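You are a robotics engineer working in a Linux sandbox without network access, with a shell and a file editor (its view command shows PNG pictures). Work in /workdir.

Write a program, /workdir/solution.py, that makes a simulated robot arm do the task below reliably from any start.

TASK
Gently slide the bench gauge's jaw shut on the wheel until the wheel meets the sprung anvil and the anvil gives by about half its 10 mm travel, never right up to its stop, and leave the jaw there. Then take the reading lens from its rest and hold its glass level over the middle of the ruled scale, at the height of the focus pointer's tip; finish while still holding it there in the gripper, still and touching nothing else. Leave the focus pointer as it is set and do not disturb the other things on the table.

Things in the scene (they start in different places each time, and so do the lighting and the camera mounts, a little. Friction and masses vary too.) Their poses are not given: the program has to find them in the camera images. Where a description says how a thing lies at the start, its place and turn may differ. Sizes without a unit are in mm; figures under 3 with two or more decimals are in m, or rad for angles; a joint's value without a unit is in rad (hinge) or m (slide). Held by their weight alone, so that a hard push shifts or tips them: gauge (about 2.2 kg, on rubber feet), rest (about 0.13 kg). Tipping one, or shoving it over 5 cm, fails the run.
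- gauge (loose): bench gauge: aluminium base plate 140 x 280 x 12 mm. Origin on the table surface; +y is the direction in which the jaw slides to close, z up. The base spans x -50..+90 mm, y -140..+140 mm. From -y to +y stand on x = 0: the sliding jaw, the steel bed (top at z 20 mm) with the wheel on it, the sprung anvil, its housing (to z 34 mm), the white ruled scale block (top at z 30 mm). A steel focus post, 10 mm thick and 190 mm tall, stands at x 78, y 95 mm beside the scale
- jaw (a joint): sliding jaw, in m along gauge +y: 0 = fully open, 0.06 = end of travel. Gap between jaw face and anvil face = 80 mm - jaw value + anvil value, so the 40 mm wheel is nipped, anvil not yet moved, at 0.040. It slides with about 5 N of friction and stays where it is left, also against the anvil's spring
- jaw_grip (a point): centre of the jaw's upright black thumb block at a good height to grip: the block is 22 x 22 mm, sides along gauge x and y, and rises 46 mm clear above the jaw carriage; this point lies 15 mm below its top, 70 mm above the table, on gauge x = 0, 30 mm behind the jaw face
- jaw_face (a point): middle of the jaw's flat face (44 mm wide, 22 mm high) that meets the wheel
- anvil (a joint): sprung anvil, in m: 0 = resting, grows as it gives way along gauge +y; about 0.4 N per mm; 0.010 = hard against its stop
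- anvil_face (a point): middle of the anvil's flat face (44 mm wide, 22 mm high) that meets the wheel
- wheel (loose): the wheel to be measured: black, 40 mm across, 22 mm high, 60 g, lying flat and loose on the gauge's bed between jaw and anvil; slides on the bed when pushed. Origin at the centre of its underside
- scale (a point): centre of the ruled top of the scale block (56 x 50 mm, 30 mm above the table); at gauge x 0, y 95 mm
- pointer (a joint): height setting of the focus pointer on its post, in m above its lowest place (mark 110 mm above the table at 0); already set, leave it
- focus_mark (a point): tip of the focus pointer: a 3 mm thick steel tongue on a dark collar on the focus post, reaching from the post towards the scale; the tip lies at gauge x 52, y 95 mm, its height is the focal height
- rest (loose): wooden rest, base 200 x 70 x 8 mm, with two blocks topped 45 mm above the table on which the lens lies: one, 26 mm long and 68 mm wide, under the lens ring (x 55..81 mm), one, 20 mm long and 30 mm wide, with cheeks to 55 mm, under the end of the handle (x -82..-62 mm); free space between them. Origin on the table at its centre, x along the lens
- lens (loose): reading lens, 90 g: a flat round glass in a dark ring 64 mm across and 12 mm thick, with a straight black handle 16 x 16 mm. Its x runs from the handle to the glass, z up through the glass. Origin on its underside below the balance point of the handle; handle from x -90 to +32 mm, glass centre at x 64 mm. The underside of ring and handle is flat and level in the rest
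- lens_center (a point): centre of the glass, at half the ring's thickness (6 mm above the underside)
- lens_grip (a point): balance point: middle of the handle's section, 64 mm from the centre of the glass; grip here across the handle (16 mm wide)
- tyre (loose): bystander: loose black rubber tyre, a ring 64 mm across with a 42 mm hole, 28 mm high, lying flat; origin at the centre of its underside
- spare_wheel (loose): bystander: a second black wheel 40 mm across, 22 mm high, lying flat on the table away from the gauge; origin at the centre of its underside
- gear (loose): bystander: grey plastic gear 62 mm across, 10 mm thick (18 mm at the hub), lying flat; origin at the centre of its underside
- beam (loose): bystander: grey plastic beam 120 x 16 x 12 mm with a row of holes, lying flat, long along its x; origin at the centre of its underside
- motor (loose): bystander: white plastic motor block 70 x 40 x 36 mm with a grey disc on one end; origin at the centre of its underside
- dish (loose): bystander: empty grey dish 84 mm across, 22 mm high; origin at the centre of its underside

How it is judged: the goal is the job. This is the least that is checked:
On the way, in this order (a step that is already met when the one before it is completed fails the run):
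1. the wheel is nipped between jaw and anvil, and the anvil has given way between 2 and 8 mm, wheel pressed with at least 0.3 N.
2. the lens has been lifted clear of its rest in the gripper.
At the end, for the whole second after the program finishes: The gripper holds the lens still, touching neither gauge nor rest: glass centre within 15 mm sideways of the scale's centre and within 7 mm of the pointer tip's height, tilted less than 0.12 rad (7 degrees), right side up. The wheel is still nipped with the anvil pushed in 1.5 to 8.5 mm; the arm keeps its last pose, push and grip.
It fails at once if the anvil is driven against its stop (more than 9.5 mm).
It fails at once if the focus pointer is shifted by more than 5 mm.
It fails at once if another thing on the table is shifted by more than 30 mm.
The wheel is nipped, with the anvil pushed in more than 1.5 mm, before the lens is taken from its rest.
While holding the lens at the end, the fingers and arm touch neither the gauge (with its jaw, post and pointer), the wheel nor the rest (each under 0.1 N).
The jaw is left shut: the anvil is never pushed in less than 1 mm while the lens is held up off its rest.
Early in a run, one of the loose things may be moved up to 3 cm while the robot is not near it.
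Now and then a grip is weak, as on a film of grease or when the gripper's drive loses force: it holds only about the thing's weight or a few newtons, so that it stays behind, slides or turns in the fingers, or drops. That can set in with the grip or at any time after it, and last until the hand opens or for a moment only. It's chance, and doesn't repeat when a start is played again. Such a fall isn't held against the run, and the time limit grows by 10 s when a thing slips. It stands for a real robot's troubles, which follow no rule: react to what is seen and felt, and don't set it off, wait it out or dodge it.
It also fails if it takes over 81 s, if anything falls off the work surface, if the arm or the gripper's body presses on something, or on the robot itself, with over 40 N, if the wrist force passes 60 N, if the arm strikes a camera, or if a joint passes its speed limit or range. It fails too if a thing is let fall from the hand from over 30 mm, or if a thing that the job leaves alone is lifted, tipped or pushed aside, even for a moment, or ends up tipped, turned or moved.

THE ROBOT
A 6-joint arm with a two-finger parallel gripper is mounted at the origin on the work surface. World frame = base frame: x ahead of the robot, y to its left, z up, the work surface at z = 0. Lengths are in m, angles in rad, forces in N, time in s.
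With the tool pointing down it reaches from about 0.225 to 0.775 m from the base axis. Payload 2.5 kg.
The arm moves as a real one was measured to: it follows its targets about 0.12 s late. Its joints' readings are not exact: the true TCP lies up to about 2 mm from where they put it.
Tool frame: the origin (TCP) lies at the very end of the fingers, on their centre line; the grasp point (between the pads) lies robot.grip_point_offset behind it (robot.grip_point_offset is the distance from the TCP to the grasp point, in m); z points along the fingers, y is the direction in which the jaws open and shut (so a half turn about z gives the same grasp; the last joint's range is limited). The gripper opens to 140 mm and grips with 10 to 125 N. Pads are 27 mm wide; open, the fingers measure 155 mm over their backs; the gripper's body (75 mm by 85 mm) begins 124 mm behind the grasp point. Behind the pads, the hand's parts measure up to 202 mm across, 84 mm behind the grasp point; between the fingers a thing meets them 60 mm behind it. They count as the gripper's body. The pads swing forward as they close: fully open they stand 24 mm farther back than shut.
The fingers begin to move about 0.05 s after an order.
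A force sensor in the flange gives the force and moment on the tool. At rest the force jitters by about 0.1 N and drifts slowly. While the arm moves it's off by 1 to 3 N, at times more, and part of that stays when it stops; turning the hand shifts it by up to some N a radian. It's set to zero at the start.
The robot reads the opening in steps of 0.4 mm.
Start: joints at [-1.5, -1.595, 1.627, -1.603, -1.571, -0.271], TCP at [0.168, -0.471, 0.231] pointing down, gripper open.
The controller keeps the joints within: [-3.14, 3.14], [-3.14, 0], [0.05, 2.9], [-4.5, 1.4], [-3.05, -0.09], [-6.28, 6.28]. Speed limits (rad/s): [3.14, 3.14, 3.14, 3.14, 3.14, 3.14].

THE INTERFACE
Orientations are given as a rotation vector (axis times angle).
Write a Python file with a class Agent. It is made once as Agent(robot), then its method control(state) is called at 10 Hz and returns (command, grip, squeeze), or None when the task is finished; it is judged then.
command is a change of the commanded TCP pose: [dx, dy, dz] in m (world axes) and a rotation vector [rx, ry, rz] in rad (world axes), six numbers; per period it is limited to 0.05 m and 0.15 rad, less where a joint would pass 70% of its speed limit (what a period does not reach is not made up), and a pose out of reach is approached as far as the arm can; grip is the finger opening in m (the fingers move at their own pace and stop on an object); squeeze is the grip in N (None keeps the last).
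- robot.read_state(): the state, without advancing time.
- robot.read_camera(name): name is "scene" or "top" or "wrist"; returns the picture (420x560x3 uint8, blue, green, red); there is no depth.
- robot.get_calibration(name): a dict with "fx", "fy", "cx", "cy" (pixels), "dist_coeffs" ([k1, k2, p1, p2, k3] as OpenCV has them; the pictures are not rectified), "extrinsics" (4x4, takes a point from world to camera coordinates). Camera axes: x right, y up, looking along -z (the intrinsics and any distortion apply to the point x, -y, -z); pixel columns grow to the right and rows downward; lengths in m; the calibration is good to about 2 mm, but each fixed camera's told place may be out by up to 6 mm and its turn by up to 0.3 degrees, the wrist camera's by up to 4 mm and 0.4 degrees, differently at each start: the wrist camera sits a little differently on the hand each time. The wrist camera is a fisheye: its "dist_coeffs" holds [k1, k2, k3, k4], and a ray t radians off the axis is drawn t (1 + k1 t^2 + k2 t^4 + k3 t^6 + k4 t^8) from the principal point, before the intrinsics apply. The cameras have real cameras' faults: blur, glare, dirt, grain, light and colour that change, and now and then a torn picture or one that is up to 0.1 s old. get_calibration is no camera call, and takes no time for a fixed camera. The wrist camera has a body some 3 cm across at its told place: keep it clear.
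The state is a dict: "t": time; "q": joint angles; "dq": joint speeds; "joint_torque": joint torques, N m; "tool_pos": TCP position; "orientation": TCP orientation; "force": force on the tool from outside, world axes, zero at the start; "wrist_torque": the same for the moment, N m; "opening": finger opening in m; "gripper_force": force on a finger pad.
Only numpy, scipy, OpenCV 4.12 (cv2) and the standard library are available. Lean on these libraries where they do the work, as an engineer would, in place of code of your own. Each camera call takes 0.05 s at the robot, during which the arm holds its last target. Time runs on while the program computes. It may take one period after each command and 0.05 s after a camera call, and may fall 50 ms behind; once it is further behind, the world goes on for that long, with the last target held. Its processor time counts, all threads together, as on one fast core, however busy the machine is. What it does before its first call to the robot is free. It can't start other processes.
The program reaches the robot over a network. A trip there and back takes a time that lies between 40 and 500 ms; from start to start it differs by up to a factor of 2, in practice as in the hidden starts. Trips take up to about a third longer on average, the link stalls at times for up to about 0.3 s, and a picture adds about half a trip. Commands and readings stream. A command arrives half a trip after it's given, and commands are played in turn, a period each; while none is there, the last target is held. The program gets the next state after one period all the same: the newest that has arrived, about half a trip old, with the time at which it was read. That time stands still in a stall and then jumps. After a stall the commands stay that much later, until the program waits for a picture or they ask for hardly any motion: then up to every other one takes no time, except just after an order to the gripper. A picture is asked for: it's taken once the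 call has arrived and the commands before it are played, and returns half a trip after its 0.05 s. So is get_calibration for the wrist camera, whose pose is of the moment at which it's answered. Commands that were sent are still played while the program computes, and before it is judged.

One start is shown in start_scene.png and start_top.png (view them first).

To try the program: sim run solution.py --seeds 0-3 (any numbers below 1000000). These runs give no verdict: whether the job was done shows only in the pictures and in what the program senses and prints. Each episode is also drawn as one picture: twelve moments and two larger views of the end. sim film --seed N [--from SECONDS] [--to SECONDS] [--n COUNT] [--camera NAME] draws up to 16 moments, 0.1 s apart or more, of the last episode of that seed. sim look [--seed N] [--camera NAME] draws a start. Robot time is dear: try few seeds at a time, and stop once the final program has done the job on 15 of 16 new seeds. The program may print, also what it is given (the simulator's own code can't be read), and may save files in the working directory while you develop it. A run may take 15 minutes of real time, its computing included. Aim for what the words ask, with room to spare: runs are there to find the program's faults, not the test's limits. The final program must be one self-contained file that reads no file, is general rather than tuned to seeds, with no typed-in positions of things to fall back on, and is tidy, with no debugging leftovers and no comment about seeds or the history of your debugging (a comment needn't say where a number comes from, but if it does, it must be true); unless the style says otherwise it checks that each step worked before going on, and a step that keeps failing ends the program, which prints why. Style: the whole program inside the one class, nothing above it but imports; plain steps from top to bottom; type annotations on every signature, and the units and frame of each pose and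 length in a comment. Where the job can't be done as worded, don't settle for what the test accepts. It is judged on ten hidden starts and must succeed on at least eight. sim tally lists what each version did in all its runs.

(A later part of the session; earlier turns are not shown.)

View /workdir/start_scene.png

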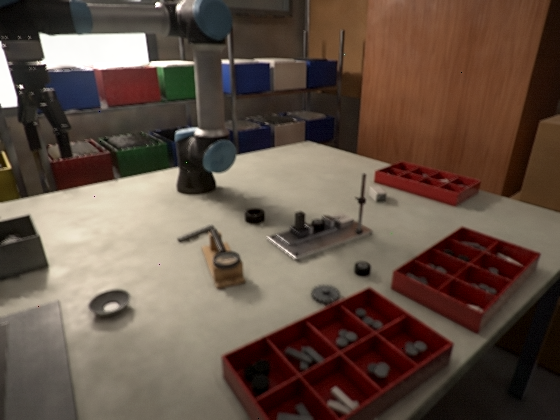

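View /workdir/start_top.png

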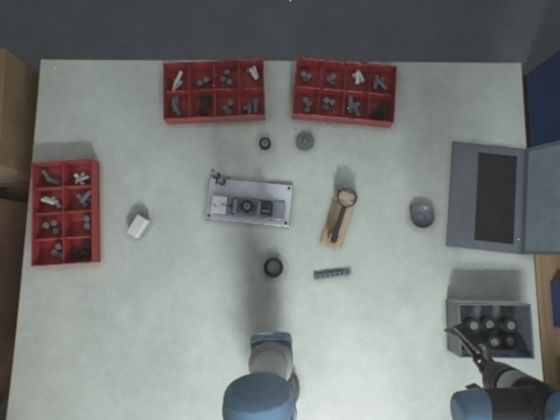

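```bash
cd /workdir; cat > t8.py <<'E'
from h import *
S={28128:(9,(.499,.272,-.298),1.4),51604:(9,(.5934,-.223,.125),-2.4),53153:(9,(.573,-.2194,-.533),-1.6),79416:(9,(.544,.2644,-.172),1.3),26410:(9,(.5123,.2274,-.416),1.6),95085:(10,(.549,.182,.274),.4),48889:(9,(.526,.238,-.253),-.9)}
V=[];P=[];lab=[]
for n,(i,(x,y,w),dz) in S.items():
    rec,_=load(n)
    for k in range(5):
        r=rec[i+k]; p=A.pose((x,y,.045),w)
        if k>2: p=r['tool']@np.linalg.inv(rec[i+2]['tool'])@p
        if k>=2: _,q=A.fit([r['v']],A.lens_edges[A.lens_edges[:,0]>.015],p,(.01,.01,.003,1e-4,1e-4,.02)); p=q
        else: _,p=A.fit([r['v']],A.lens_edges,p,(.01,.01,.003,1e-4,1e-4,.02))
        V.append(r);P.append(p);lab.append((n,k,dz,(r['tool']@np.linalg.inv(rec[i+2]['tool'])@A.pose((x,y,.045),w))[2,3] if k>2 else .045))
dims=dict(ro=31.8,o0=.5,o1=11.5,ri=28.2,i0=.5,i1=11.5,hw=7.8,h0=.5,h1=15.5,hb=-90,hf=31)
def model(x):
    g=type('o',(),dict(zip(dims,x)))
    w=A.box((0,1000),(0,1000),(g.h0,g.h1),1,25); w[:,0]=(g.hb+w[:,0]*(g.hf-g.hb))/1e3; w[:,1]=(-g.hw+w[:,1]*2*g.hw)/1e3
    w=np.vstack([w[:80],w[90:110:4],w[130:150:4]])
    return np.vstack([A.disc((64,0),g.ro,(g.o0,g.o1),1,2*np.pi*g.ro/67),A.disc((64,0),-g.ri,(g.i0,g.i1),1,2*np.pi*g.ri/59),w])
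nd=len(dims);x0=np.r_[list(dims.values()),np.zeros(3*len(V))];x=x0.copy()
def ps(x,k):
    e=x[nd+3*k:nd+3*k+3]; p=P[k]@A.pose((e[0]/1e3,e[1]/1e3,0),e[2]/1e3); p[2,3]=lab[k][3]+lab[k][2]/1e3; return p
from scipy.sparse import lil_matrix
for reach in (2.5,1.5,1.2):
    W=model(x);fd=[];sh=np.arange(-reach,reach+.01,.125)
    for k,r in enumerate(V):
        pts,px,n=A.draw(r['v'],W,ps(x,k));c=A.contrast(r['v'],px+sh[:,None,None]*n,n,W[:,6]);j=c.argmax(0);ok=(c.max(0)>.015)&(j>0)&(j<len(sh)-1)
        if lab[k][1]>=2: ok&=W[:,0]>.015
        fd.append((ok,px+sh[j,None]*n,n))
    def f(x):
        W=model(x);r=[]
        for k,v in enumerate(V):
            ok,t,n=fd[k];p=ps(x,k);r.append(np.sum((A.project(v['v'],ap(p,A.outline(v['v'],W,p)))-t)*n,1)[ok])
        return np.concatenate(r+[(x-x0)*.05])
    r=least_squares(f,x,loss='soft_l1',f_scale=.3,max_nfev=8);x=r.x;print(np.std(r.fun))
print({k:round(float(v),2) for k,v in zip(dims,x)})
W=model(x)
for k,r in enumerate(V):
    p=ps(x,k); q,h=A.fit([r['v']],W[W[:,0]>.015] if lab[k][1]>=2 else W,p,(.01,.002,.005,.01,.1,.01)); d=np.linalg.inv(p)@h
    print(lab[k][:2],round(q,2),fm(d),((ap(d,A.GLASS)-A.GLASS)*1e3).round(1))
tile([show(V[k],[(W,ps(x,k))],8,box=(215,95,315,260)) for k in (3,4,9)],3)
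E
OMP_NUM_THREADS=1 python3 t8.py
```

View /workdir/m.png

```text
0.6049398299855322
0.3464456613860832
0.30412414214256334
{'ro': 31.74, 'o0': 0.5, 'o1': 9.93, 'ri': 26.98, 'i0': 9.49, 'i1': 11.5, 'hw': 7.54, 'h0': 7.98, 'h1': 12.47, 'hb': -90.23, 'hf': 31.56}
(28128, 0) 0.9 [-0.   0.1 -1. ][-0.    -0.006  0.001] [-0.   0.  -0.6]
(28128, 1) 0.89 [-0.1  0.  -0.6][0.    0.002 0.001] [-0.1  0.  -0.7]
(28128, 2) 0.93 [-0.1  0.   0.4][0.    0.008 0.001] [-0.   0.  -0.1]
(28128, 3) 0.94 [-0.1  0.   0.6][0.    0.014 0.001] [ 0.   0.  -0.3]
(28128, 4) 0.94 [-0.   0.  -0.4][0.    0.002 0.001] [-0.   0.  -0.5]
(51604, 0) 0.89 [ 0.1  0.  -0.2][ 0.    -0.01  -0.001] [0.  0.  0.4]
(51604, 1) 0.88 [0. 0. 0.][-0.     0.004 -0.001] [ 0.   0.  -0.2]
(51604, 2) 0.93 [ 0.1 -0.  -0.1][-0.    -0.007  0.   ] [ 0.  -0.   0.4]
(51604, 3) 0.91 [-0.   0.   0.3][-0.     0.003  0.   ] [ 0.  -0.   0.1]
(51604, 4) 0.91 [ 0.2 -0.   0.5][-0.001 -0.009  0.   ] [ 0.1 -0.1  1.1]
(53153, 0) 0.91 [ 0.  -0.  -0.8][-0.    -0.01  -0.001] [-0.  -0.  -0.2]
(53153, 1) 0.87 [-0.1  0.  -0.8][ 0.     0.008 -0.001] [-0.1  0.1 -1.4]
(53153, 2) 0.89 [-0.  -0.  -0.2][0.    0.003 0.   ] [-0.   0.  -0.5]
(53153, 3) 0.9 [-0.2  0.   0. ][ 0.001  0.017 -0.   ] [-0.1  0.1 -1.1]
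(53153, 4) 0.9 [-0.1  0.  -0.4][-0.     0.003 -0.   ] [-0.1  0.  -0.6]
(79416, 0) 0.81 [ 0.1 -0.1  2.1][-0.001 -0.008 -0.   ] [ 0.1 -0.1  2.6]
(79416, 1) 0.8 [ 0.1 -0.1  1.4][ 0.     0.003 -0.001] [ 0.1 -0.1  1.2]
(79416, 2) 0.87 [ 0.1 -0.   0.5][-0.001 -0.006 -0.001] [ 0.1 -0.1  0.9]
(79416, 3) 0.89 [0.  0.  0.5][-0.001  0.001 -0.   ] [ 0.  -0.   0.5]
(79416, 4) 0.91 [ 0.1  0.  -0.2][-0.001 -0.015  0.   ] [ 0.  -0.   0.8]
(26410, 0) 0.9 [ 0.1 -0.   1.1][-0.    -0.009 -0.002] [ 0.  -0.   1.6]
(26410, 1) 0.87 [ 0.  -0.   0.3][ 0.     0.006 -0.002] [ 0.1  0.  -0.1]
(26410, 2) 0.9 [ 0.1  0.1 -1.5][-0.001 -0.018  0.001] [-0.   0.  -0.3]
(26410, 3) 0.94 [-0.1  0.  -0.1][0.    0.012 0.   ] [-0.1  0.1 -0.8]
(26410, 4) 0.93 [ 0.1  0.  -0.9][-0.    -0.013  0.001] [-0.   0.  -0.1]
(95085, 0) 0.85 [-0.   0.  -0.2][ 0.     0.001 -0.   ] [-0.   0.  -0.2]
(95085, 1) 0.79 [-0.1  0.  -0.6][-0.     0.006 -0.001] [-0.1  0.  -1. ]
(95085, 2) 0.84 [ 0.2  0.1 -1.8][-0.001 -0.029  0.   ] [ 0.  -0.   0.1]
(95085, 3) 0.87 [ 0.   0.1 -1.3][-0.001 -0.013  0.   ] [-0.1  0.  -0.5]
(95085, 4) 0.91 [ 0.1  0.  -0.6][-0.001 -0.017  0.   ] [ 0.  -0.   0.5]
(48889, 0) 0.86 [-0.1  0.  -0.5][-0.     0.001  0.001] [-0.1 -0.  -0.6]
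(48889, 1) 0.82 [-0.  0.  0.][-0.     0.002  0.002] [ 0.   0.  -0.1]
(48889, 2) 0.88 [ 0.2 -0.  -0.4][-0.    -0.018  0.001] [ 0.1 -0.   0.7]
(48889, 3) 0.92 [ 0.1 -0.  -0.6][-0.    -0.016  0.001] [ 0.  -0.   0.4]
(48889, 4) 0.94 [0.1 0.  0.1][-0.001 -0.012  0.001] [ 0.  -0.   0.8]
```

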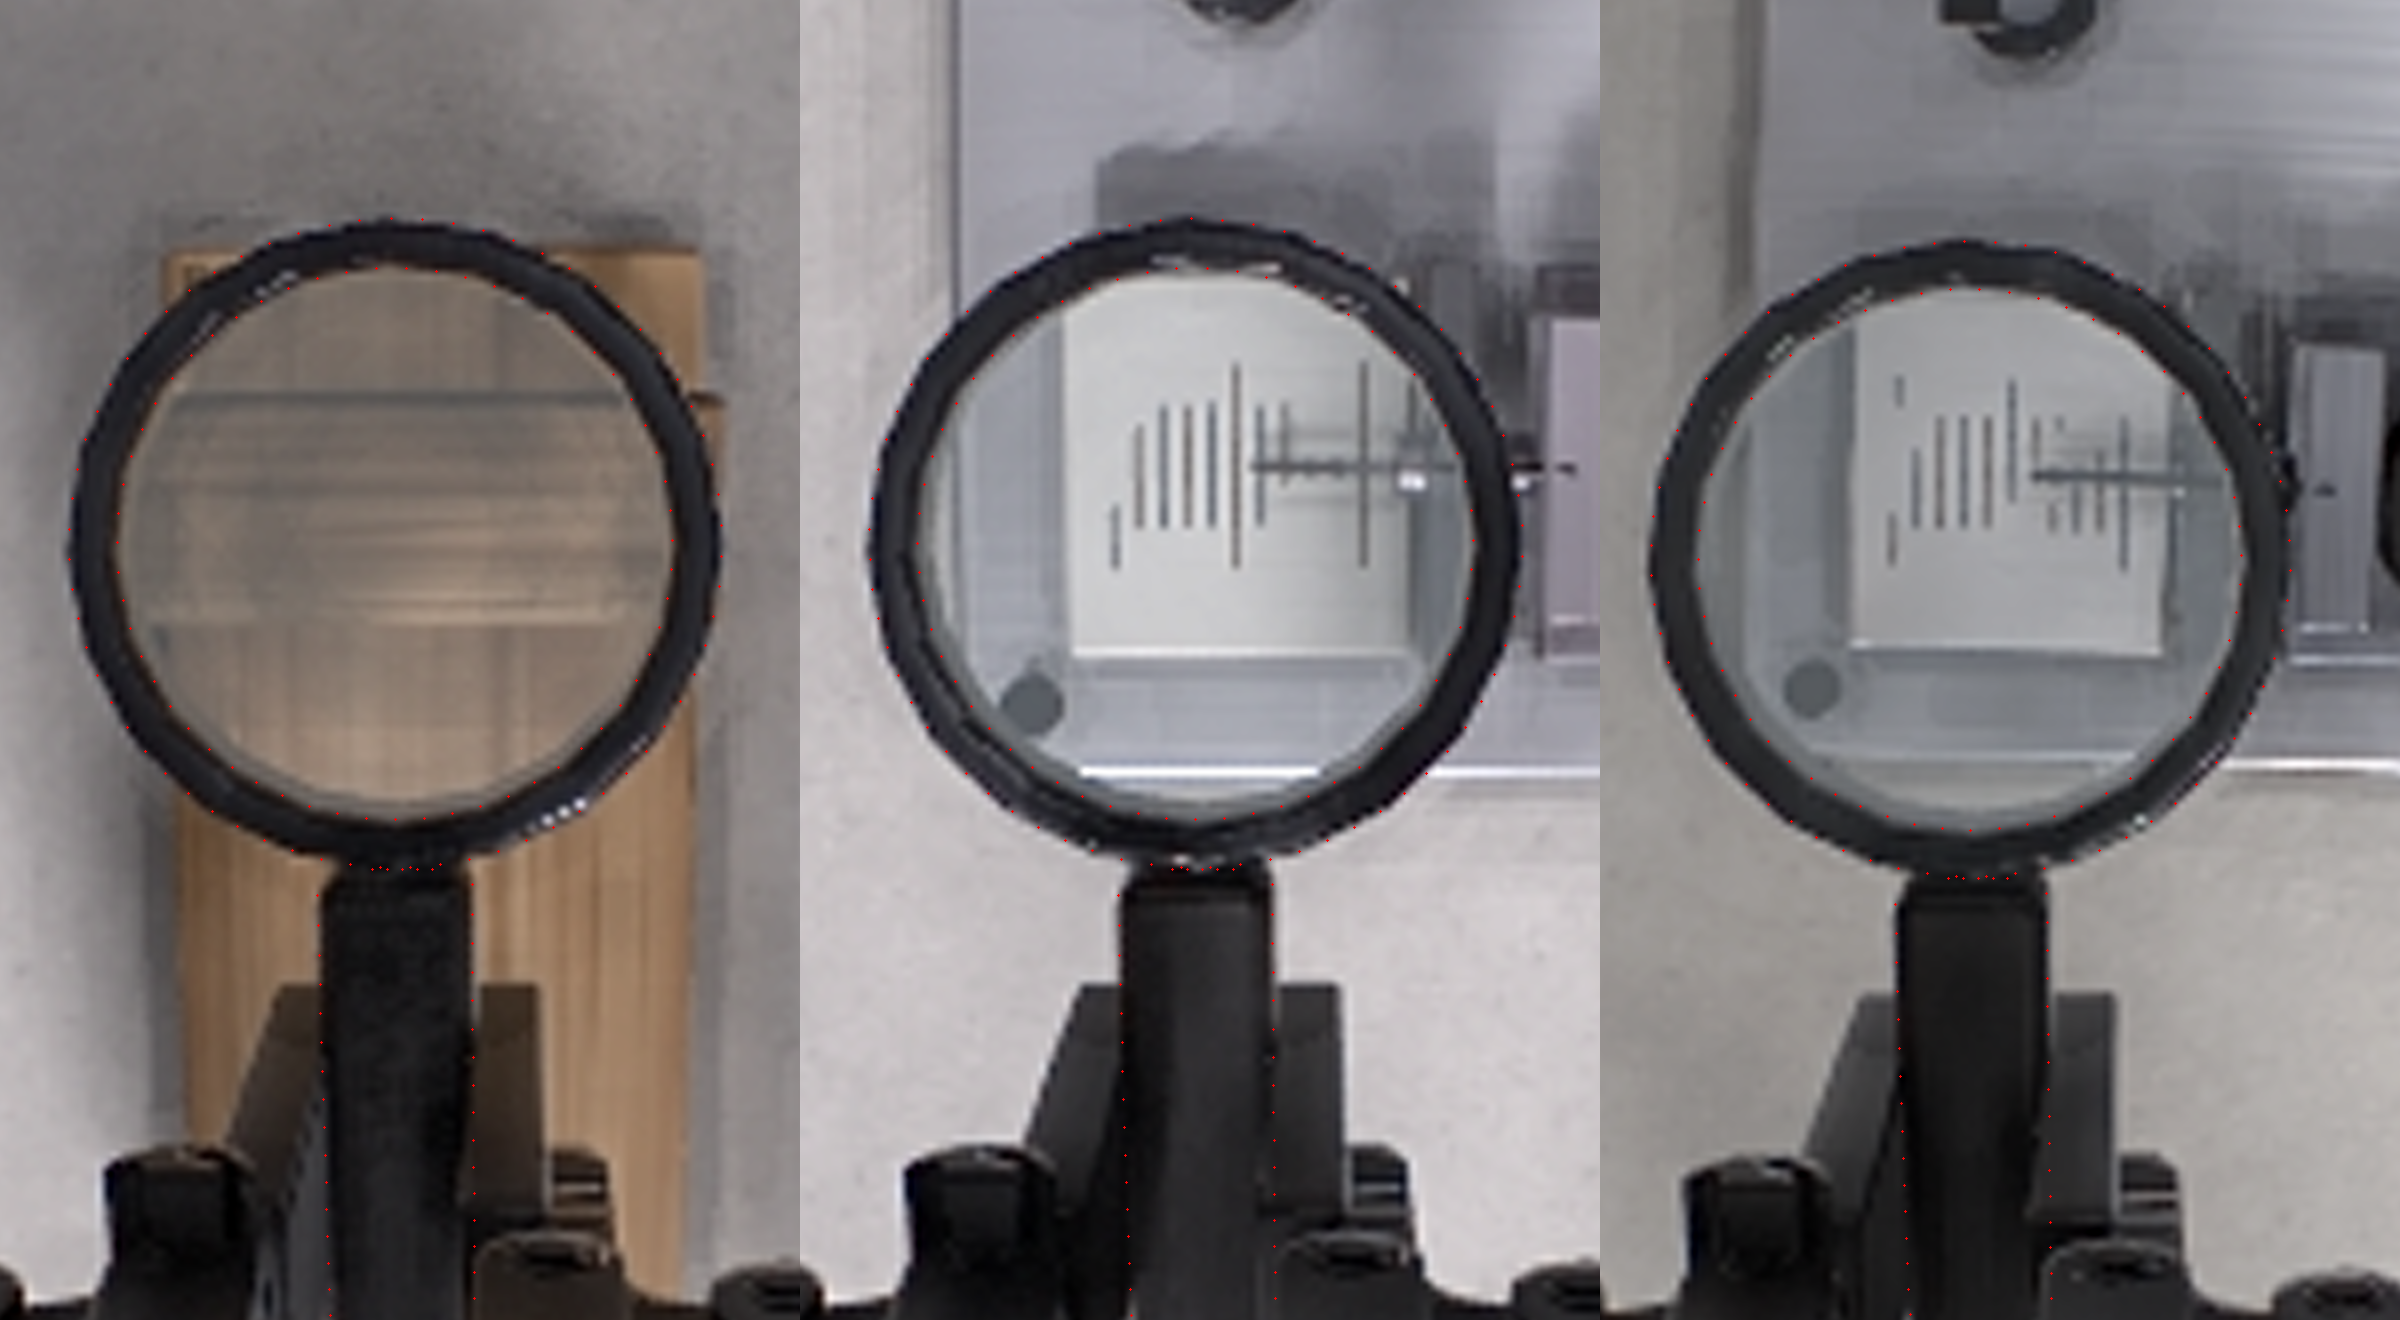

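```bash
cd /workdir; python3 -c "
from h import *
for n in (79416,26410):
  rec,log=load(n)
  k=[i for i in range(1,len(log)) if log[i][2]==0 and log[i-1][2]>0][0]
  print([(round(s['t'],1),round(s['opening']*1e3,1),round(s['gripper_force'],1)) for s,t,o in log[k-1:k+22]])
  print([(round(s['t'],1),round(s['opening']*1e3,1),round(s['gripper_force'],1)) for s,t,o in log[0:40:3]])
"
```

```text
[(23.1, 45.1, 0.0), (23.2, 45.1, 0.0), (23.3, 24.6, 0.0), (23.4, 14.5, 40.7), (23.5, 14.5, 40.7), (23.6, 14.9, 32.1), (23.7, 15.3, 18.1), (23.8, 15.3, 17.9), (23.9, 15.3, 17.9), (24.0, 15.3, 17.9), (24.1, 15.3, 17.9), (24.2, 15.3, 17.9), (24.3, 15.3, 17.9), (24.4, 15.3, 17.9), (24.5, 15.3, 17.9), (24.8, 15.3, 17.9), (24.9, 15.3, 17.6), (25.0, 15.3, 17.6), (25.1, 15.3, 17.6), (25.2, 15.3, 17.6), (25.3, 15.3, 17.6), (25.4, 15.3, 17.6), (25.5, 15.3, 17.6)]
[(0.0, 139.9, 0.0), (1.3, 94.7, 0.0), (1.6, 19.8, 0.0), (1.9, 0.0, 0.0), (2.2, 0.0, 0.0), (2.5, 0.0, 0.0), (2.7, 0.0, 0.0), (3.1, 0.0, 0.0), (3.4, 0.0, 0.0), (3.9, 0.0, 0.0), (4.2, 0.0, 0.0), (4.5, 0.0, 0.0), (4.8, 0.0, 0.0), (5.3, 0.0, 0.0)]
[(23.3, 45.1, 0.0), (23.4, 45.1, 0.0), (23.5, 45.1, 0.0), (23.6, 28.7, 0.0), (23.7, 14.5, 40.4), (23.7, 14.5, 40.4), (23.7, 14.5, 40.4), (24.0, 14.5, 40.5), (24.1, 14.5, 40.5), (24.2, 14.5, 40.5), (24.3, 14.5, 40.5), (24.4, 14.5, 40.5), (24.5, 14.5, 40.5), (24.6, 14.5, 40.5), (24.7, 14.5, 40.5), (25.0, 14.5, 40.5), (25.1, 14.5, 40.0), (25.2, 14.5, 40.0), (25.3, 14.5, 40.0), (25.4, 14.5, 40.0), (25.5, 14.5, 40.0), (25.6, 14.5, 40.0), (25.7, 14.5, 40.0)]
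[(0.0, 139.9, 0.0), (1.4, 97.0, 0.0), (1.7, 22.0, 0.0), (2.0, 0.0, 0.0), (2.3, 0.0, 0.0), (2.6, 0.0, 0.0), (2.9, 0.0, 0.0), (3.2, 0.0, 0.0), (3.7, 0.0, 0.0), (4.0, 0.0, 0.0), (4.3, 0.0, 0.0), (4.7, 0.0, 0.0), (5.2, 0.0, 0.0), (5.5, 0.0, 0.0)]
```

```bash
cd /workdir; python3 - <<'E'
s=open('solution.py').read()
head='''from __future__ import annotations

from collections.abc import Generator, Sequence
from typing import Any, NamedTuple

import cv2
import numpy as np
from scipy.optimize import least_squares
from scipy.spatial.transform import Rotation


class Agent:
    """Shuts the gauge's jaw on the wheel, then holds the lens over the scale. job() lists the steps.

    Lengths are in m and angles in rad unless a comment says mm. A pose is a 4x4 matrix that takes
    points from a thing's own frame to the world frame, unless its comment names another frame;
    the names gauge, lens, rest, tool and goal all stand for such world poses.
    Steps that take time are generators which yield one command per control period.
    """

    class Failure(Exception):
        """A step that could not be made to work."""

    class Slip(Exception):
        """The lens is not held well enough to go on, and has to be picked up again."""

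    class View(NamedTuple):
        shade: np.ndarray       # square root of the brightness over its median
        slope: np.ndarray       # gradient of shade, per pixel
        camera: np.ndarray      # camera pose in the world; x right, y down, z ahead
        matrix: np.ndarray      # intrinsics, pixels
        distortion: np.ndarray  # four coefficients for the fisheye, five otherwise

    PERIOD = 0.1                                # s
    SQUEEZE = 40.0                              # N
    SAFE_Z = 0.225                              # m, world z: TCP height that clears the focus post
    CARRY_Z = 0.110                             # m, world z: lens height that clears the thumb block
    SCALE = np.array([0.0, 0.095])              # m, gauge x and y: centre of the scale
    POST = np.array([0.078, 0.095, 0.0])        # m, gauge frame: foot of the focus post
    TOUCH_Y = -0.0995                           # m, gauge y: TCP when the pads' edge meets the open jaw's thumb block
    PUSH_Z = 0.063                              # m, gauge z: TCP height behind the thumb block
    NIP = 0.040                                 # m, jaw value at which the wheel is just nipped
    NIPPED_WHEEL_Y = 0.015                      # m, gauge y: the wheel's centre at that moment
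    GIVE = 0.005                                # m, wanted anvil value
    GLASS = np.array([0.064, 0.0, 0.006])       # m, lens frame: centre of the glass
    REST_Z = 0.045                              # m, world z: underside of the lens on its rest
    HANDLE = 0.016                              # m, width and height of the handle
    OPEN = 0.040                                # m, finger opening on the way to the handle

    # What the fingers must stay above: x from, x to, y from, y to, top z; mm, gauge and rest frames.
    GAUGE_BLOCKS = ((-50, 90, -140, 140, 14), (-30, 30, -125, 120, 20), (-30, 30, 55, 120, 34),
                    (-26, 26, -52, 55, 43), (-11, 11, -43, -17, 85), (45, 95, 80, 110, 190))
    REST_BLOCKS = ((-100, 100, -35, 35, 8), (55, 81, -34, 34, 45), (-82, -62, -15, 15, 55))

    def __init__(self, robot: Any) -> None:
        self.robot = robot
        self.steps = self.job()
        self.state: dict = {}
        self.opening = 0.0                      # m, commanded finger opening
        self.tool = np.eye(4)                   # commanded TCP pose in the world
        self.mount = np.eye(4)                  # wrist camera pose in the tool frame
        self.optics: dict = {}                  # wrist camera calibration
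        self.held: np.ndarray | None = None     # lens pose in the tool frame, while it is gripped
        self.gauge_views: list[tuple[Agent.View, np.ndarray]] = []  # each with the gauge's pose in it

        # Edge models, in mm. Sizes that the task does not give were measured in wrist pictures.
        # Gauge frame, with jaw and anvil at 0 and the wheel at the origin:
        self.fixed_edges = np.vstack([
            self.box((-49.3, 89.3), (-139, 139), (12, 12), 0, 10),              # base plate
            self.box((-28, 28), (70, 120), (30, 30), -1, 3),                    # scale
            self.disc((78, 95), 10.3, (12, 21), 1, 3),                          # foot of the post
            *[self.disc(screw, 5, (13, 13), 1, 2) for screw in ((78, -128), (-38, -128), (-38, 128))]])
        self.anvil_edges = self.box((-22, 22), (35, 47), (42, 42), -1, 2)
        self.jaw_edges = np.vstack([self.box((-22, 22), (-57, -45), (42, 42), -1, 2),
                                    self.box((-22, 22), (-95, -57), (20, 39), 1, 5)])
        self.wheel_edges = np.vstack([self.disc((0, 0), 12.3, (42.5, 42.5), -1, 3),
                                      self.disc((0, 0), 19.5, (20, 42), 1, 4)])
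        self.distant_gauge_edges = np.vstack([
            self.fixed_edges, self.anvil_edges[::2],
            self.box((-50, 90), (-140, 140), (0, 12), 1, 8),                    # base plate's silhouette
            self.box((-30, 30), (-125, 68), (12, 20), 1, 8),                    # bed
            self.box((-22, 22), (-88, -50), (20, 39), 1, 4)])                   # jaw carriage, nearly open
        # Gauge frame, with the pointer's tip at z = 0:
        tongue = self.box((52, 66), (92, 98), (-1.5, 1.5), 1, 1.5)
        self.pointer_edges = np.vstack([tongue[tongue[:, 4] <= 0], self.disc((78, 95), 10.7, (-5.8, 5.8), 1, 1.5)])
        # Lens frame:
        self.lens_edges = np.vstack([self.disc((64, 0), 31.7, (0.5, 10), 1, 3),
                                     self.disc((64, 0), -27, (9.5, 11.5), 1, 3),
                                     self.box((-90, 31.5), (-7.5, 7.5), (4, 13), 1, 3)])
        self.ring_edges = self.lens_edges[self.lens_edges[:, 0] > 0.015]        # the part ahead of the fingers
        # The shut pads as the wrist camera sees them; x, y, z = tool -y, -z, +x:
        pads = self.box((-7, 7), (0, 30), (13.5, 13.5), 1, 1)
        self.finger_edges = pads[pads[:, 5] <= 0]

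    def control(self, state: dict) -> tuple | None:
        self.state = state
        try:
            return next(self.steps, None)
        except self.Failure as why:
            print(f"Stopped: {why}")
            return None

    # ------------------------------------------------------------------ the job

    def job(self) -> Generator:
        self.tool = home = self.tool_pose(self.state)
        self.optics = self.robot.get_calibration("wrist")
        self.mount = np.linalg.inv(home) @ self.camera_pose(self.optics)

        gauge = self.find_from_above("gauge", self.distant_gauge_edges, 0.0)
        lens = self.find_from_above("lens", self.lens_edges, self.REST_Z)
        gauge = yield from self.survey_gauge(gauge)
        gauge = yield from self.shut_jaw(gauge)
        focus = self.read_pointer()
        rest = None

        for attempt in range(5):
            lens = yield from self.locate_lens(lens, home)
            if rest is None:
                rest = self.pose((*lens[:2, 3], 0), self.yaw(lens))
            try:
                yield from self.pick_lens(lens, gauge, rest, insist=attempt < 3)
                lens = rest @ self.pose((0, 0, self.REST_Z))    # from here on it goes back there if it slips
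                yield from self.hold_over_scale(gauge, focus)
                return
            except self.Slip as why:
                print(f"Slip: {why}")
                lens = yield from self.let_go(lens, gauge)
        raise self.Failure("the lens keeps slipping")

    def survey_gauge(self, gauge: np.ndarray) -> Generator:
        """Looks at the gauge from two places, corrects the camera's mount, and returns the gauge's pose."""
        for place in ((-0.05, 0.0, self.SAFE_Z), (-0.04, -0.07, 0.14)):         # m, gauge frame
            yield from self.move(self.hand(gauge, place))
            _, gauge = yield from self.look_at_gauge(gauge)

        # The gauge stands on the table, so the height it seems to have is the camera's error.
        self.mount[2, 3] += gauge[2, 3]
        # Sideways, the error shows in where the shut fingertips appear.
        pads = np.array([[0, 0, 1, 0], [-1, 0, 0, 0], [0, -1, 0, 0], [0, 0, 0, 1.0]])  # pose in the tool frame
        steps = np.arange(-0.008, 0.0081, 0.0004)
        shifts = self.grid(steps, [0], steps)                                   # m, the pads' frame
        score = np.mean([self.scan(view._replace(camera=self.mount), self.finger_edges, pads, shifts)
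                         for view, _ in self.gauge_views], axis=0)
        if score.max() < 0.2:
            raise self.Failure("the wrist camera does not show the fingertips")
        self.mount[:3, 3] -= pads[:3, :3] @ shifts[score.argmax()]
        self.note("mount", pads[:3, :3] @ shifts[score.argmax()], score.max())
        return gauge

    def shut_jaw(self, gauge: np.ndarray) -> Generator:
        """Pushes the thumb block with the shut fingers, looking after each push. Returns the gauge's pose."""
        def behind_block(jaw_value: float, height: float = self.PUSH_Z) -> np.ndarray:
            return self.hand(gauge, (0, self.TOUCH_Y + jaw_value, height), np.pi / 2)

        yield from self.move(behind_block(-0.012, 0.125))
        view, gauge = yield from self.look_at_gauge(gauge)
        jaw, _ = self.read_gauge(view, gauge)
        yield from self.move(behind_block(min(jaw, 0.02) - 0.012, 0.1))
        if not (yield from self.move(behind_block(min(jaw, 0.02) - 0.012), 0.06, 12)):
            raise self.Failure("the fingers met something on their way down behind the thumb block")

        pushed = self.NIP - 0.002               # m, jaw value by the arm's own reckoning; first short of the nip
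        for _ in range(6):
            goal = behind_block(pushed)
            far = np.linalg.norm(goal[:3, 3] - self.tool[:3, 3]) > 0.015
            if not (yield from self.move(goal, 0.025 if far else 0.008, 20)):
                raise self.Failure("the jaw does not slide")
            view, seen = yield from self.look_at_gauge(gauge)
            _, give = self.read_gauge(view, seen)
            missing = self.GIVE - give
            if missing < 0.0006:
                break
            pushed += missing if missing < 0.003 else missing - 0.0015
            pushed = min(pushed, self.NIP + self.GIVE + 0.005)

        yield from self.move(behind_block(pushed - 0.008), 0.04)
        view, gauge = yield from self.look_at_gauge(gauge)
        self.check_nip(view, gauge)
        return gauge

    def locate_lens(self, guess: np.ndarray, home: np.ndarray) -> Generator:
        """Returns the pose of the lens, which lies near guess or else is sought from the top camera."""
        self.opening = self.OPEN
        for attempt in range(3):
            yield from self.rise()
            if attempt == 2:
                yield from self.move(home)
                yield from self.wait(0.3)
                guess = self.find_from_above("lens", self.lens_edges, 0.025)
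            guess = self.pose((*guess[:2, 3], 0), self.yaw(guess))

            side = 0.05 if self.apply(np.linalg.inv(guess), self.tool[:3, 3])[1] > 0 else -0.05
            yield from self.move(self.hand(guess, (-0.06, side, self.SAFE_Z)))  # m, the guess's frame
            first = yield from self.look()
            quality, lens = self.find_lens(first, guess)
            if quality < 0.45:
                continue
            guess = lens

            # A second view from one side gives the height and the slope of the handle.
            side = -0.05 if self.apply(np.linalg.inv(lens), first.camera[:3, 3])[1] > 0 else 0.05
            above = self.pose((*lens[:2, 3], 0), self.yaw(lens))
            yield from self.move(self.hand(above, (-0.05, side, self.SAFE_Z)))  # m, level frame under the lens
            second = yield from self.look()
            quality, lens = self.fit([first, second], self.lens_edges, lens, (0.02, 0.02, 0.02, 0.2, 0.2, 0.1))
            self.note("stereo", quality, lens)
            if quality > 0.55:
                return self.settled(lens)
        raise self.Failure("the lens cannot be found")

    def settled(self, lens: np.ndarray) -> np.ndarray:
        """The lens's pose without its roll, which the pads undo, and exact if it lies flat on rest or table."""
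        pitch = -np.arcsin(lens[2, 0])
        for height in (self.REST_Z, 0.0):       # m, world z
            if abs(pitch) < 0.04 and abs(lens[2, 3] - height) < 0.006:
                return self.pose((*lens[:2, 3], height), self.yaw(lens))
        middle = (0, 0, self.HANDLE / 2)        # m, lens frame
        return self.pose(self.apply(lens, middle), self.yaw(lens), pitch) @ self.pose(np.negative(middle))

    def pick_lens(self, lens: np.ndarray, gauge: np.ndarray, rest: np.ndarray, insist: bool) -> Generator:
        """Grips the handle and lifts the lens a little. If insist, a squeeze that fades counts as a slip."""
        grip = self.choose_grip(lens, gauge, rest)                              # TCP pose in the lens frame
        above = self.pose((0, 0, 0.045 - grip[2, 3])) @ grip                    # the same
        over = lens @ above
        yield from self.move(self.pose((0, 0, self.SAFE_Z - 0.02 - over[2, 3])) @ over)
        yield from self.move(over)
        view = yield from self.look()
        quality, seen = self.fit([view], self.lens_edges, lens, (0.01, 0.01, 0.003, 0.003, 0.003, 0.05))
        self.note("close", quality, seen, grip)
        if quality < 0.4:
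            raise self.Slip("the lens is not where it was seen")
        lens = self.pose((*seen[:2, 3], lens[2, 3]), self.yaw(seen), -np.arcsin(lens[2, 0]))
        yield from self.move(lens @ above)
        if not (yield from self.move(lens @ grip, 0.06, 12)):
            raise self.Slip("the fingers met something beside the handle")

        self.opening = 0.0
        yield from self.wait(0.5)
        self.held = np.linalg.inv(grip)
        yield from self.look_at_hand()
        self.check_squeeze(insist)
        yield from self.move(self.pose((0, 0, 0.02)) @ self.tool, 0.06)
        _, slid = yield from self.look_at_hand()
        if slid > 0.004:
            raise self.Slip("the lens did not rise with the fingers")
        self.check_squeeze(insist)

    def choose_grip(self, lens: np.ndarray, gauge: np.ndarray, rest: np.ndarray) -> np.ndarray:
        """TCP pose in the lens frame: deep and near the balance point, as far as things beneath allow."""
        sides = np.array([0.008, 0.014, 0.021, 0.029])
        hand = np.vstack([self.grid(np.linspace(-0.015, 0.015, 5), [*sides, *-sides], [0]),    # m, tool frame: tips
                          self.grid([-0.02, 0, 0.02], np.linspace(-0.08, 0.08, 9), [-0.09])])  # and knuckles
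        deepest = self.HANDLE / 2 - self.robot.grip_point_offset
        places = self.grid([0, -0.012, 0.012, -0.025, -0.04], [0], np.arange(deepest, 0.0095, 0.001))
        for place in sorted(places, key=lambda place: place[2] + 0.2 * abs(place[0])):
            grip = self.pose(place, roll=np.pi)
            points = self.apply(lens @ grip, hand)
            floor = np.zeros(len(points))       # m, world z
            for thing, blocks in ((gauge, self.GAUGE_BLOCKS), (rest, self.REST_BLOCKS)):
                x, y, _ = self.apply(np.linalg.inv(thing), points).T
                for x0, x1, y0, y1, top in np.array(blocks) / 1000:
                    floor = np.maximum(floor, top * ((x0 < x) & (x < x1) & (y0 < y) & (y < y1)))
            if np.all(points[:, 2] - floor > 0.004):
                return grip
        raise self.Failure("the lens lies where the fingers cannot reach its handle")

    def hold_over_scale(self, gauge: np.ndarray, focus: float) -> Generator:
        """Brings the glass over the scale at the focal height (m, gauge z), until it is seen to stay there."""
        glass = np.array([*self.SCALE, focus])  # m, gauge frame
        goal = self.level(gauge) @ self.pose(glass - self.GLASS)
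        yield from self.carry(goal @ self.pose((-0.025, 0, 0)), gauge)
        for _ in range(6):
            view, slid = yield from self.look_at_hand()
            if abs(self.held[0, 0]) < np.cos(0.4) or self.apply(np.linalg.inv(self.held), (0, 0, 0))[2] > 0.011:
                raise self.Slip("the lens has slipped too far in the fingers")
            quality, seen = self.find_gauge(view, gauge)
            if quality < 0.5:
                continue
            gauge = seen
            goal = self.level(gauge) @ self.pose(glass - self.GLASS)
            lens = self.tool @ self.held
            miss = self.apply(lens, self.GLASS) - self.apply(goal, self.GLASS)
            self.note("final", miss, slid, lens)
            if np.linalg.norm(miss) < 0.002 and lens[2, 2] > np.cos(0.03) and slid < 0.001:
                self.check_nip(view, gauge)
                print(f"Holding the glass {focus * 1000:.1f} mm above the table")
                return
            yield from self.move(goal @ np.linalg.inv(self.held), 0.08)
        if quality < 0.5:
            raise self.Failure("the wrist camera does not show the gauge under the lens")
        raise self.Slip("the lens keeps creeping in the fingers")

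    def carry(self, goal: np.ndarray, gauge: np.ndarray) -> Generator:
        """Takes the held lens to a goal pose by a way that keeps it and the hand away from the focus post."""
        post = self.apply(gauge, self.POST)[:2]
        body = ((0.064, 0.035), (0.0, 0.075), (-0.07, 0.025))   # m: lens x and radius of circles over lens and hand
        start = self.tool @ self.held
        start[2, 3] = max(start[2, 3], self.CARRY_Z)

        def room(way: list[np.ndarray]) -> float:
            passed = [self.blend(a, b, share) for a, b in zip(way, way[1:]) for share in np.linspace(0.1, 1, 10)]
            return min(np.linalg.norm(self.apply(lens, (x, 0, 0))[:2] - post) - radius
                       for lens in passed for x, radius in body)

        detours = sorted(self.grid(np.arange(0, 0.17, 0.04), np.arange(0, 0.09, 0.04), [0]), key=sum)
        ways = ([start, start @ self.pose((-back, 0, 0)), goal @ self.pose((-short, 0, 0)), goal]
                for back, short, _ in detours)
        over_the_top = [self.pose((0, 0, self.SAFE_Z - end[2, 3])) @ end for end in (start, goal)] + [goal]
        for lens in next((way for way in ways if room(way) > 0.035), over_the_top):
            yield from self.move(lens @ np.linalg.inv(self.held), 0.25)

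    def let_go(self, place: np.ndarray, gauge: np.ndarray) -> Generator:
        """Lays the lens at a world pose if it is still in the fingers, and opens. Returns where it should be."""
        if self.held is not None:
            try:
                if np.linalg.norm((self.tool @ self.held - place)[:2, 3]) > 0.03:
                    yield from self.carry(self.pose((0, 0, self.CARRY_Z - place[2, 3])) @ place, gauge)
                    yield from self.move(self.pose((0, 0, 0.025)) @ place @ np.linalg.inv(self.held), 0.15)
                    yield from self.look_at_hand()
                if (self.tool @ self.held - place)[2, 3] > 0.004:
                    yield from self.move(self.pose((0, 0, 0.004)) @ place @ np.linalg.inv(self.held), 0.04, 8)
            except self.Slip:
                place = self.tool @ self.held
        self.held, self.opening = None, self.OPEN
        yield from self.wait(0.4)
        return place

    # ------------------------------------------------------------------ checks

    def check_nip(self, view: Agent.View, gauge: np.ndarray) -> None:
        _, give = self.read_gauge(view, gauge)
        if abs(give - self.GIVE) > 0.0025:
            raise self.Failure(f"the anvil has given {give * 1000:.1f} mm, not about half its travel")
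        print(f"The anvil has given {give * 1000:.1f} mm")

    def check_fingers(self) -> None:
        if self.held is not None and self.state["opening"] < self.HANDLE / 2:
            raise self.Slip("the fingers are empty")

    def check_squeeze(self, insist: bool) -> None:
        if insist and self.state["gripper_force"] < 0.75 * self.SQUEEZE:
            raise self.Slip("the squeeze has faded")

    def note(self, *what: Any) -> None:
        pass

    # ------------------------------------------------------------------ looking

    def find_from_above(self, name: str, edges: np.ndarray, height: float) -> np.ndarray:
        """Rough pose of a level thing whose origin is at the given height (m, world z)."""
        optics = self.robot.get_calibration("top")
        centre = np.array([0.5, 0, height])     # m, world: middle of the arm's reach ahead of its base
        results = []
        for _ in range(3):
            view = self.make_view(self.robot.read_camera("top"), self.camera_pose(optics), optics)
            results.append(self.search(view, edges, centre, 0.4, np.radians(np.arange(-180, 180, 4)), 0.004)[0])
            score, pose = max(results, key=lambda result: result[0])
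            self.note("top", name, score, pose)
            if score > 0.36:
                break
        if score < 0.25:
            raise self.Failure(f"the top camera does not show the {name}")
        return pose

    def look_at_gauge(self, gauge: np.ndarray) -> Generator:
        """Returns a wrist view and the gauge's pose in it, given roughly where the gauge is."""
        for _ in range(4):
            view = yield from self.look()
            quality, seen = self.find_gauge(view, gauge)
            if quality > 0.55:
                self.gauge_views.append((view, seen))
                return view, seen
        raise self.Failure("the wrist camera does not show the gauge")

    def find_gauge(self, view: Agent.View, guess: np.ndarray) -> tuple[float, np.ndarray]:
        """Quality of fit and pose of the gauge, within 5 cm of guess."""
        yaws = self.yaw(guess) + np.radians(np.arange(-15, 15.1, 1.5))
        rough = self.search(view, self.fixed_edges, np.array([*guess[:2, 3], 0]), 0.05, yaws, 0.002)
        out = max((self.fit([view], self.fixed_edges, pose, (0.02, 0.02, 0.003, 0.004, 0.004, 0.1))
                    for _, pose in rough[:3]), key=lambda result: result[0])
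        self.note("gauge", rough[0][0], *out)
        return out

    def read_gauge(self, view: Agent.View, gauge: np.ndarray) -> tuple[float, float]:
        """The jaw's value and the anvil's give (m); the give is negative while the wheel is not yet nipped."""
        jaws = self.grid([0], np.arange(-0.003, 0.055, 0.0001), [0])            # m, gauge frame, like the next two
        anvils = self.grid([0], np.arange(-0.002, 0.011, 0.0001), [0])
        wheels = self.grid(np.arange(-0.025, 0.0251, 0.001), np.arange(-0.025, 0.03, 0.0004), [0])
        jaw = jaws[self.scan(view, self.jaw_edges, gauge, jaws).argmax()]
        anvil = anvils[self.scan(view, self.anvil_edges, gauge, anvils).argmax()]
        wheel_score = self.scan(view, self.wheel_edges, gauge, wheels)
        wheel = wheels[wheel_score.argmax()]
        self.note("read", jaw[1], anvil[1], wheel[:2], wheel_score.max(), self.state["force"] @ gauge[:3, 1])
        if wheel_score.max() < 0.25 or abs(wheel[0]) > 0.02:
            raise self.Failure("the wheel does not lie between jaw and anvil")
        # Jaw, wheel and anvil move as one once they touch, so each of them tells the give.
        return jaw[1], float(np.median([jaw[1] - self.NIP, wheel[1] - self.NIPPED_WHEEL_Y, anvil[1]]))

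    def read_pointer(self) -> float:
        """Height of the pointer's tip (m, gauge z), from all the views of the gauge so far."""
        tips = self.grid([0], [0], np.arange(0.105, 0.186, 0.00025))
        scores = np.array([self.scan(view, self.pointer_edges, gauge, tips) for view, gauge in self.gauge_views])
        focus = tips[scores.mean(axis=0).argmax(), 2]
        agreeing = (np.abs(tips[scores.argmax(axis=1), 2] - focus) < 0.004) & (scores.max(axis=1) > 0.25)
        self.note("focus", tips[scores.argmax(axis=1), 2], scores.max(axis=1), focus)
        if agreeing.sum() < 2:
            raise self.Failure("the focus pointer's height cannot be read")
        return focus

    def find_lens(self, view: Agent.View, guess: np.ndarray) -> tuple[float, np.ndarray]:
        """Quality of fit and pose of the lens: first sought close to guess, then lying anywhere near it."""
        results = []
        for height, reach, turn in ((self.REST_Z, 0.05, 24), (0.01, 0.2, 180), (0.035, 0.2, 180)):  # m, m, degrees
            yaws = self.yaw(guess) + np.radians(np.arange(-turn, turn, 4))
            rough = self.search(view, self.lens_edges, np.array([*guess[:2, 3], height]), reach, yaws, 0.003)
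            results += [self.fit([view], self.lens_edges, pose, (0.02, 0.02, 0.03, 0.1, 0.2, 0.1))
                        for _, pose in rough[:3]]
            best = max(results, key=lambda result: result[0])
            self.note("lens", rough[0][0], *best)
            if best[0] > 0.75:
                break
        return best

    def look_at_hand(self) -> Generator:
        """Updates self.held. Returns the view, and how far (m) the glass has moved in the hand."""
        spread = (0.01, 0.003, 0.005, 0.01, 0.1, 0.01)
        for _ in range(3):
            view = yield from self.look()
            self.check_fingers()
            lens = self.tool @ self.held
            quality, seen = self.fit([view], self.ring_edges, lens, spread)
            if quality < 0.65:
                # The pads leave it free to slide in their plane and to turn about their axis.
                shifts = self.grid(np.arange(-0.03, 0.031, 0.002), [0], np.arange(-0.028, 0.013, 0.004))
                turned = [lens @ self.pose((0, 0, 0), pitch=pitch) for pitch in np.arange(-0.8, 0.81, 0.1)]
                scores = np.array([self.scan(view, self.ring_edges, pose, shifts) for pose in turned])
                starts = [turned[i] @ self.pose(shifts[scores[i].argmax()]) for i in np.argsort(-scores.max(axis=1))[:4]]
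                quality, seen = max((self.fit([view], self.ring_edges, start, spread) for start in starts),
                                    key=lambda result: result[0])
            self.note("in hand", quality, np.linalg.inv(lens) @ seen, self.state["opening"], self.state["gripper_force"])
            if quality > 0.55:
                slide = self.apply(seen, self.GLASS) - self.apply(lens, self.GLASS)
                if np.linalg.norm(self.difference(lens, seen)[3:]) < 0.05:      # too small a turn to be told from noise
                    seen = self.pose(slide) @ lens
                self.held = np.linalg.inv(self.tool) @ seen
                return view, np.linalg.norm(slide)
        raise self.Slip("the lens is not seen in the fingers")

'''
s=head+s[s.index("    def look(self)"):]
s=s.replace('''        """Best score and level pose within reach (m) of centre (m, world), on a map with cells of cell (m)."""''','''        """Score and level pose for each yaw, best first, within reach (m) of centre (m, world).

        The picture is redrawn as a plan with square cells of the given size (m) and matched with the model.
        """''').replace("cell: float) -> tuple[float, np.ndarray]","cell: float) -> list[tuple[float, np.ndarray]]")
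s=s.replace('''            if np.linalg.norm(self.state["force"] - force) > limit:''','''            self.check_fingers()
            if np.linalg.norm(self.state["force"] - force) > limit:''')
s=s.replace('''    def tool_pose(''','''    def level(self, thing: np.ndarray) -> np.ndarray:
        return self.pose(thing[:3, 3], self.yaw(thing))

    def tool_pose(''')
open('solution.py','w').write(s)
E
cat solution.py tail.py > dev.py; sim run dev.py --seeds 12 | cut -c1-190;  sim run dev.py --seeds 21-22| cut -c1-190
```

```text
seed 12: ran (33.33 s, 1.47 s of it while the program computed)
  peaks (forces smoothed over 0.04 s; joint_speed as a share of its limit): {'wrist_N': 7.59, 'joint_speed': 0.53}
  printed:
    0.0 top gauge 0.4267 [ 468. -112.    0.][-0.14  0.    0.  ]
    0.0 top lens 0.5625 [544. 264.  45.][-0.209  0.     0.   ]
    3.4 gauge 0.7428 0.8761 [ 462.3 -111.7    2.1][-0.188 -0.001 -0.001]
    4.8 gauge 0.6248 0.8363 [ 461.8 -112.6    3. ][-0.188 -0.001 -0.   ]
    4.8 mount [-0.0004  0.0016  0.    ] 0.7748
    7.7 gauge 0.7482 0.8584 [ 461.1 -111.5   -0.7][-0.187 -0.    -0.   ]
    7.7 read 0.0154 0.0003 [ 0.001  -0.0018] 0.6959 -0.0842
    12.1 gauge 0.65 0.7655 [ 461.1 -111.    -0.9][-0.189 -0.001 -0.001]
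    12.1 read 0.0376 -0.0002 [0.001  0.0118] 0.5876 -4.8657
    14.0 gauge 0.6666 0.7212 [ 461.1 -111.    -0.8][-0.189 -0.001 -0.002]
    14.0 read 0.0432 0.0032 [0.001  0.0182] 0.5902 -6.1155
    15.0 gauge 0.6721 0.7301 [ 461.1 -111.    -1. ][-0.189 -0.001 -0.002]
    15.0 read 0.045 0.0049 [0.001  0.0198] 0.5953 -7.1624
    16.1 gauge 0.6537 0.7522 [ 461.  -111.3   -0.8][-0.189 -0.    -0.002]
    16.1 read 0.0445 0.0049 [0.001  0.0194] 0.6023 0.8912
    The anvil has given 4.5 mm
    16.1 focus [0.1085 0.1095 0.11   0.1105 0.1102 0.1105 0.1102] [0.6567 0.7313 0.6895 0.66   0.6465 0.662  0.6667] 0.1102
    20.0 lens 0.6332 0.8545 [544.  266.1  43.1][-0.18   0.002  0.066]
    21.4 stereo 0.8427 [543.8 265.3  44.7][-0.174  0.008  0.018]
    23.4 close 0.7606 [543.7 263.9  44.6][-0.175  0.    -0.   ] [  0.    0.  -10.8][0.    0.    3.142]
    26.1 in hand 0.8043 [-0.3  0.3 -0.5][-0.003  0.005  0.   ] 0.0145 39.9914
    27.2 in hand 0.8768 [-0.3  0.1 -0.4][-0.003  0.003  0.   ] 0.0145 39.5801
    30.5 in hand 0.8768 [0.  0.3 0.6][-0.004  0.004  0.   ] 0.0145 39.5852
    30.5 gauge 0.7192 0.8142 [ 462.6 -110.7   -2.3][-0.188 -0.    -0.   ]
    30.5 final [-0.026   0.0041  0.0019] 0.0004 [391.5  -1.3 103.8][-0.189  0.     0.   ]
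    31.8 in hand 0.8913 [ 0.1  0.3 -0.3][-0.005 -0.006  0.001] 0.0145 39.5841
    31.8 gauge 0.6852 0.7257 [ 462.4 -110.7   -1.8][-0.189 -0.     0.001]
    31.8 final [ 0.0001 -0.     -0.0004] 0.0001 [417.5  -5.4 102. ][-0.188  0.     0.   ]
    31.8 read 0.0445 0.0055 [0.001 0.019] 0.6962 -0.6863
    The anvil has given 4.5 mm
    Holding the glass 110.2 mm above the table
    saved d/r_79416.pk
seed 12 drawn, picture: /workdir/pics/film_11_12.png
1 run
seed 21: ran (35.78 s, 1.83 s of it while the program computed)
  peaks (forces smoothed over 0.04 s; joint_speed as a share of its limit): {'wrist_N': 7.54, 'joint_speed': 0.36}
  printed:
    0.0 top gauge 0.521 [480.  88.   0.][-0.209  0.     0.   ]
    0.0 top lens 0.5387 [ 600. -216.   45.][-0.698  0.     0.   ]
    4.2 gauge 0.7919 0.8053 [472.   82.3   1.1][-0.24 -0.   -0.  ]
    5.6 gauge 0.7995 0.9248 [471.4  82.7  -0.3][-0.24   0.     0.001]
    5.6 mount [-0.0008  0.0024  0.    ] 0.7489
    8.6 gauge 0.7521 0.8673 [472.1  85.9   0.9][-0.239  0.001 -0.001]
    8.6 read 0.0116 0.0001 [0.002  0.0114] 0.7124 -0.5674
    13.2 gauge 0.67 0.7389 [471.8  86.2   0.7][-0.24   0.    -0.002]
    13.2 read 0.0394 -0.0008 [0.002  0.0134] 0.689 -5.949
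    14.7 gauge 0.6729 0.7522 [471.9  86.2   0.6][-0.24   0.    -0.001]
    14.7 read 0.0419 0.0023 [0.002  0.0178] 0.6836 -7.2162
    16.1 gauge 0.6562 0.7035 [471.8  86.    0.6][-0.24  0.   -0.  ]
    16.1 read 0.0446 0.005 [0.002  0.0206] 0.675 -8.3727
    17.1 gauge 0.6654 0.7522 [471.9  85.9   0.7][-0.24   0.001 -0.002]
    17.1 read 0.0459 0.0051 [0.002  0.0198] 0.6938 -0.2886
    The anvil has given 5.1 mm
    17.1 focus [0.1195 0.1208 0.1198 0.12   0.12   0.1202 0.12  ] [0.6519 0.7384 0.6825 0.6609 0.6707 0.6659 0.6698] 0.12
    21.6 lens 0.6388 0.8685 [ 599.6 -225.    44.8][-0.666  0.004 -0.   ]
    22.9 stereo 0.8474 [ 599.5 -224.4   46.5][-0.668  0.013  0.014]
    24.9 close 0.8216 [ 598.8 -224.5   45.7][-0.668  0.    -0.   ] [  0.    0.  -10.8][0.    0.    3.142]
    27.6 in hand 0.8623 [-0.1 -0.   0.4][ 0.    -0.014  0.002] 0.0145 40.0635
    28.7 in hand 0.9058 [-0.2  0.  -0. ][0.001 0.01  0.001] 0.0145 39.6849
    32.9 in hand 0.8986 [ 0.  -0.1  0.7][-0.001 -0.006  0.   ] 0.0145 39.6884
    32.9 gauge 0.6727 0.8142 [473.1  84.8   1. ][-0.241  0.001 -0.001]
    32.9 final [-0.0256  0.0069  0.0008] 0.0011 [408.  199.2 115.9][-0.24  0.    0.  ]
    34.1 in hand 0.8406 [ 0.1 -0.  -0. ][-0.001 -0.004  0.   ] 0.0145 39.689
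    34.1 gauge 0.5586 0.7212 [473.2  84.4   0.5][-0.24   0.001 -0.003]
    34.1 final [-0.      0.0003  0.0007] 0.0002 [433.6 192.2 115.3][-0.241  0.     0.   ]
    34.1 read 0.0451 0.0065 [0.002  0.0198] 0.7074 0.4018
    The anvil has given 5.1 mm
    Holding the glass 120.0 mm above the table
    saved d/r_1933.pk
seed 22: ran (33.77 s, 2.43 s of it while the program computed)
  peaks (forces smoothed over 0.04 s; joint_speed as a share of its limit): {'wrist_N': 8.56, 'joint_speed': 0.46}
  printed:
    0.0 top gauge 0.4836 [620. -64.   0.][0.14 0.   0.  ]
    0.0 top lens 0.6221 [560. 264.  45.][0.768 0.    0.   ]
    4.3 gauge 0.7549 0.7699 [615.5 -62.9  -0.3][ 0.102 -0.    -0.001]
    5.8 gauge 0.7704 0.9159 [614.6 -63.2  -1.4][0.103 0.001 0.001]
    5.8 mount [-0.0028  0.0028  0.    ] 0.8121
    8.8 gauge 0.8046 0.8496 [615.2 -60.1   1. ][ 0.103  0.001 -0.   ]
    8.8 read 0.0098 -0.0002 [-0.005   0.0038] 0.6918 0.9527
    13.5 gauge 0.6867 0.8097 [615.4 -60.    0.2][ 0.103  0.001 -0.   ]
    13.5 read 0.0375 -0.0003 [-0.005   0.0126] 0.6087 -4.0395
    15.3 gauge 0.7079 0.8053 [615.3 -59.8  -0. ][ 0.102  0.001 -0.   ]
    15.3 read 0.043 0.0032 [-0.005   0.0182] 0.581 -6.6433
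    16.4 gauge 0.7014 0.7611 [615.4 -59.9  -0.2][0.102 0.001 0.   ]
    16.4 read 0.0446 0.0049 [-0.005   0.0202] 0.5795 -6.8843
    17.6 gauge 0.6927 0.7832 [615.5 -60.2  -0.1][ 0.103  0.001 -0.   ]
    17.6 read 0.0446 0.0049 [-0.005   0.0198] 0.5809 0.9515
    The anvil has given 4.8 mm
    17.6 focus [0.1398 0.1408 0.1395 0.1405 0.1405 0.1405 0.1408] [0.6884 0.7249 0.4735 0.6945 0.6861 0.6872 0.6918] 0.1405
    20.7 lens 0.7126 0.8826 [561.4 270.   42.6][ 0.807 -0.009  0.05 ]
    22.1 stereo 0.8803 [562.2 269.5  44.7][0.813 0.004 0.003]
    24.2 close 0.8826 [561.8 268.1  44.5][ 0.811 -0.    -0.   ] [  0.    0.  -10.8][0.    0.    3.142]
    26.8 in hand 0.9058 [-0.5  0.3  0.3][0.001 0.009 0.   ] 0.0145 40.0938
    27.9 in hand 0.9058 [-0.3 -0.   0.9][0.002 0.021 0.   ] 0.0145 39.7075
    30.8 in hand 0.8043 [ 0.  -0.1  0.4][0.002 0.002 0.   ] 0.0145 39.7033
    30.8 gauge 0.7181 0.8894 [617.8 -59.4   0.2][ 0.102  0.    -0.001]
    30.8 final [-0.0273 -0.0034 -0.0001] 0.0002 [517.3  25.2 134.6][0.103 0.    0.   ]
    32.1 in hand 0.8333 [-0.  -0.1  0.8][0.002 0.01  0.   ] 0.0145 39.7035
    32.1 gauge 0.6767 0.8407 [618.  -59.6  -0. ][ 0.102 -0.    -0.002]
    32.1 final [-0.0001  0.0002  0.0004] 0.0002 [544.6  28.7 134.9][0.102 0.    0.   ]
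    32.1 read 0.045 0.0049 [-0.005   0.0194] 0.6613 -1.2412
    The anvil has given 4.9 mm
    Holding the glass 140.5 mm above the table
    saved d/r_28559.pk
seed 21 drawn, picture: /workdir/pics/film_13_21.png
seed 22 drawn, picture: /workdir/pics/film_13_22.png
2 run
```

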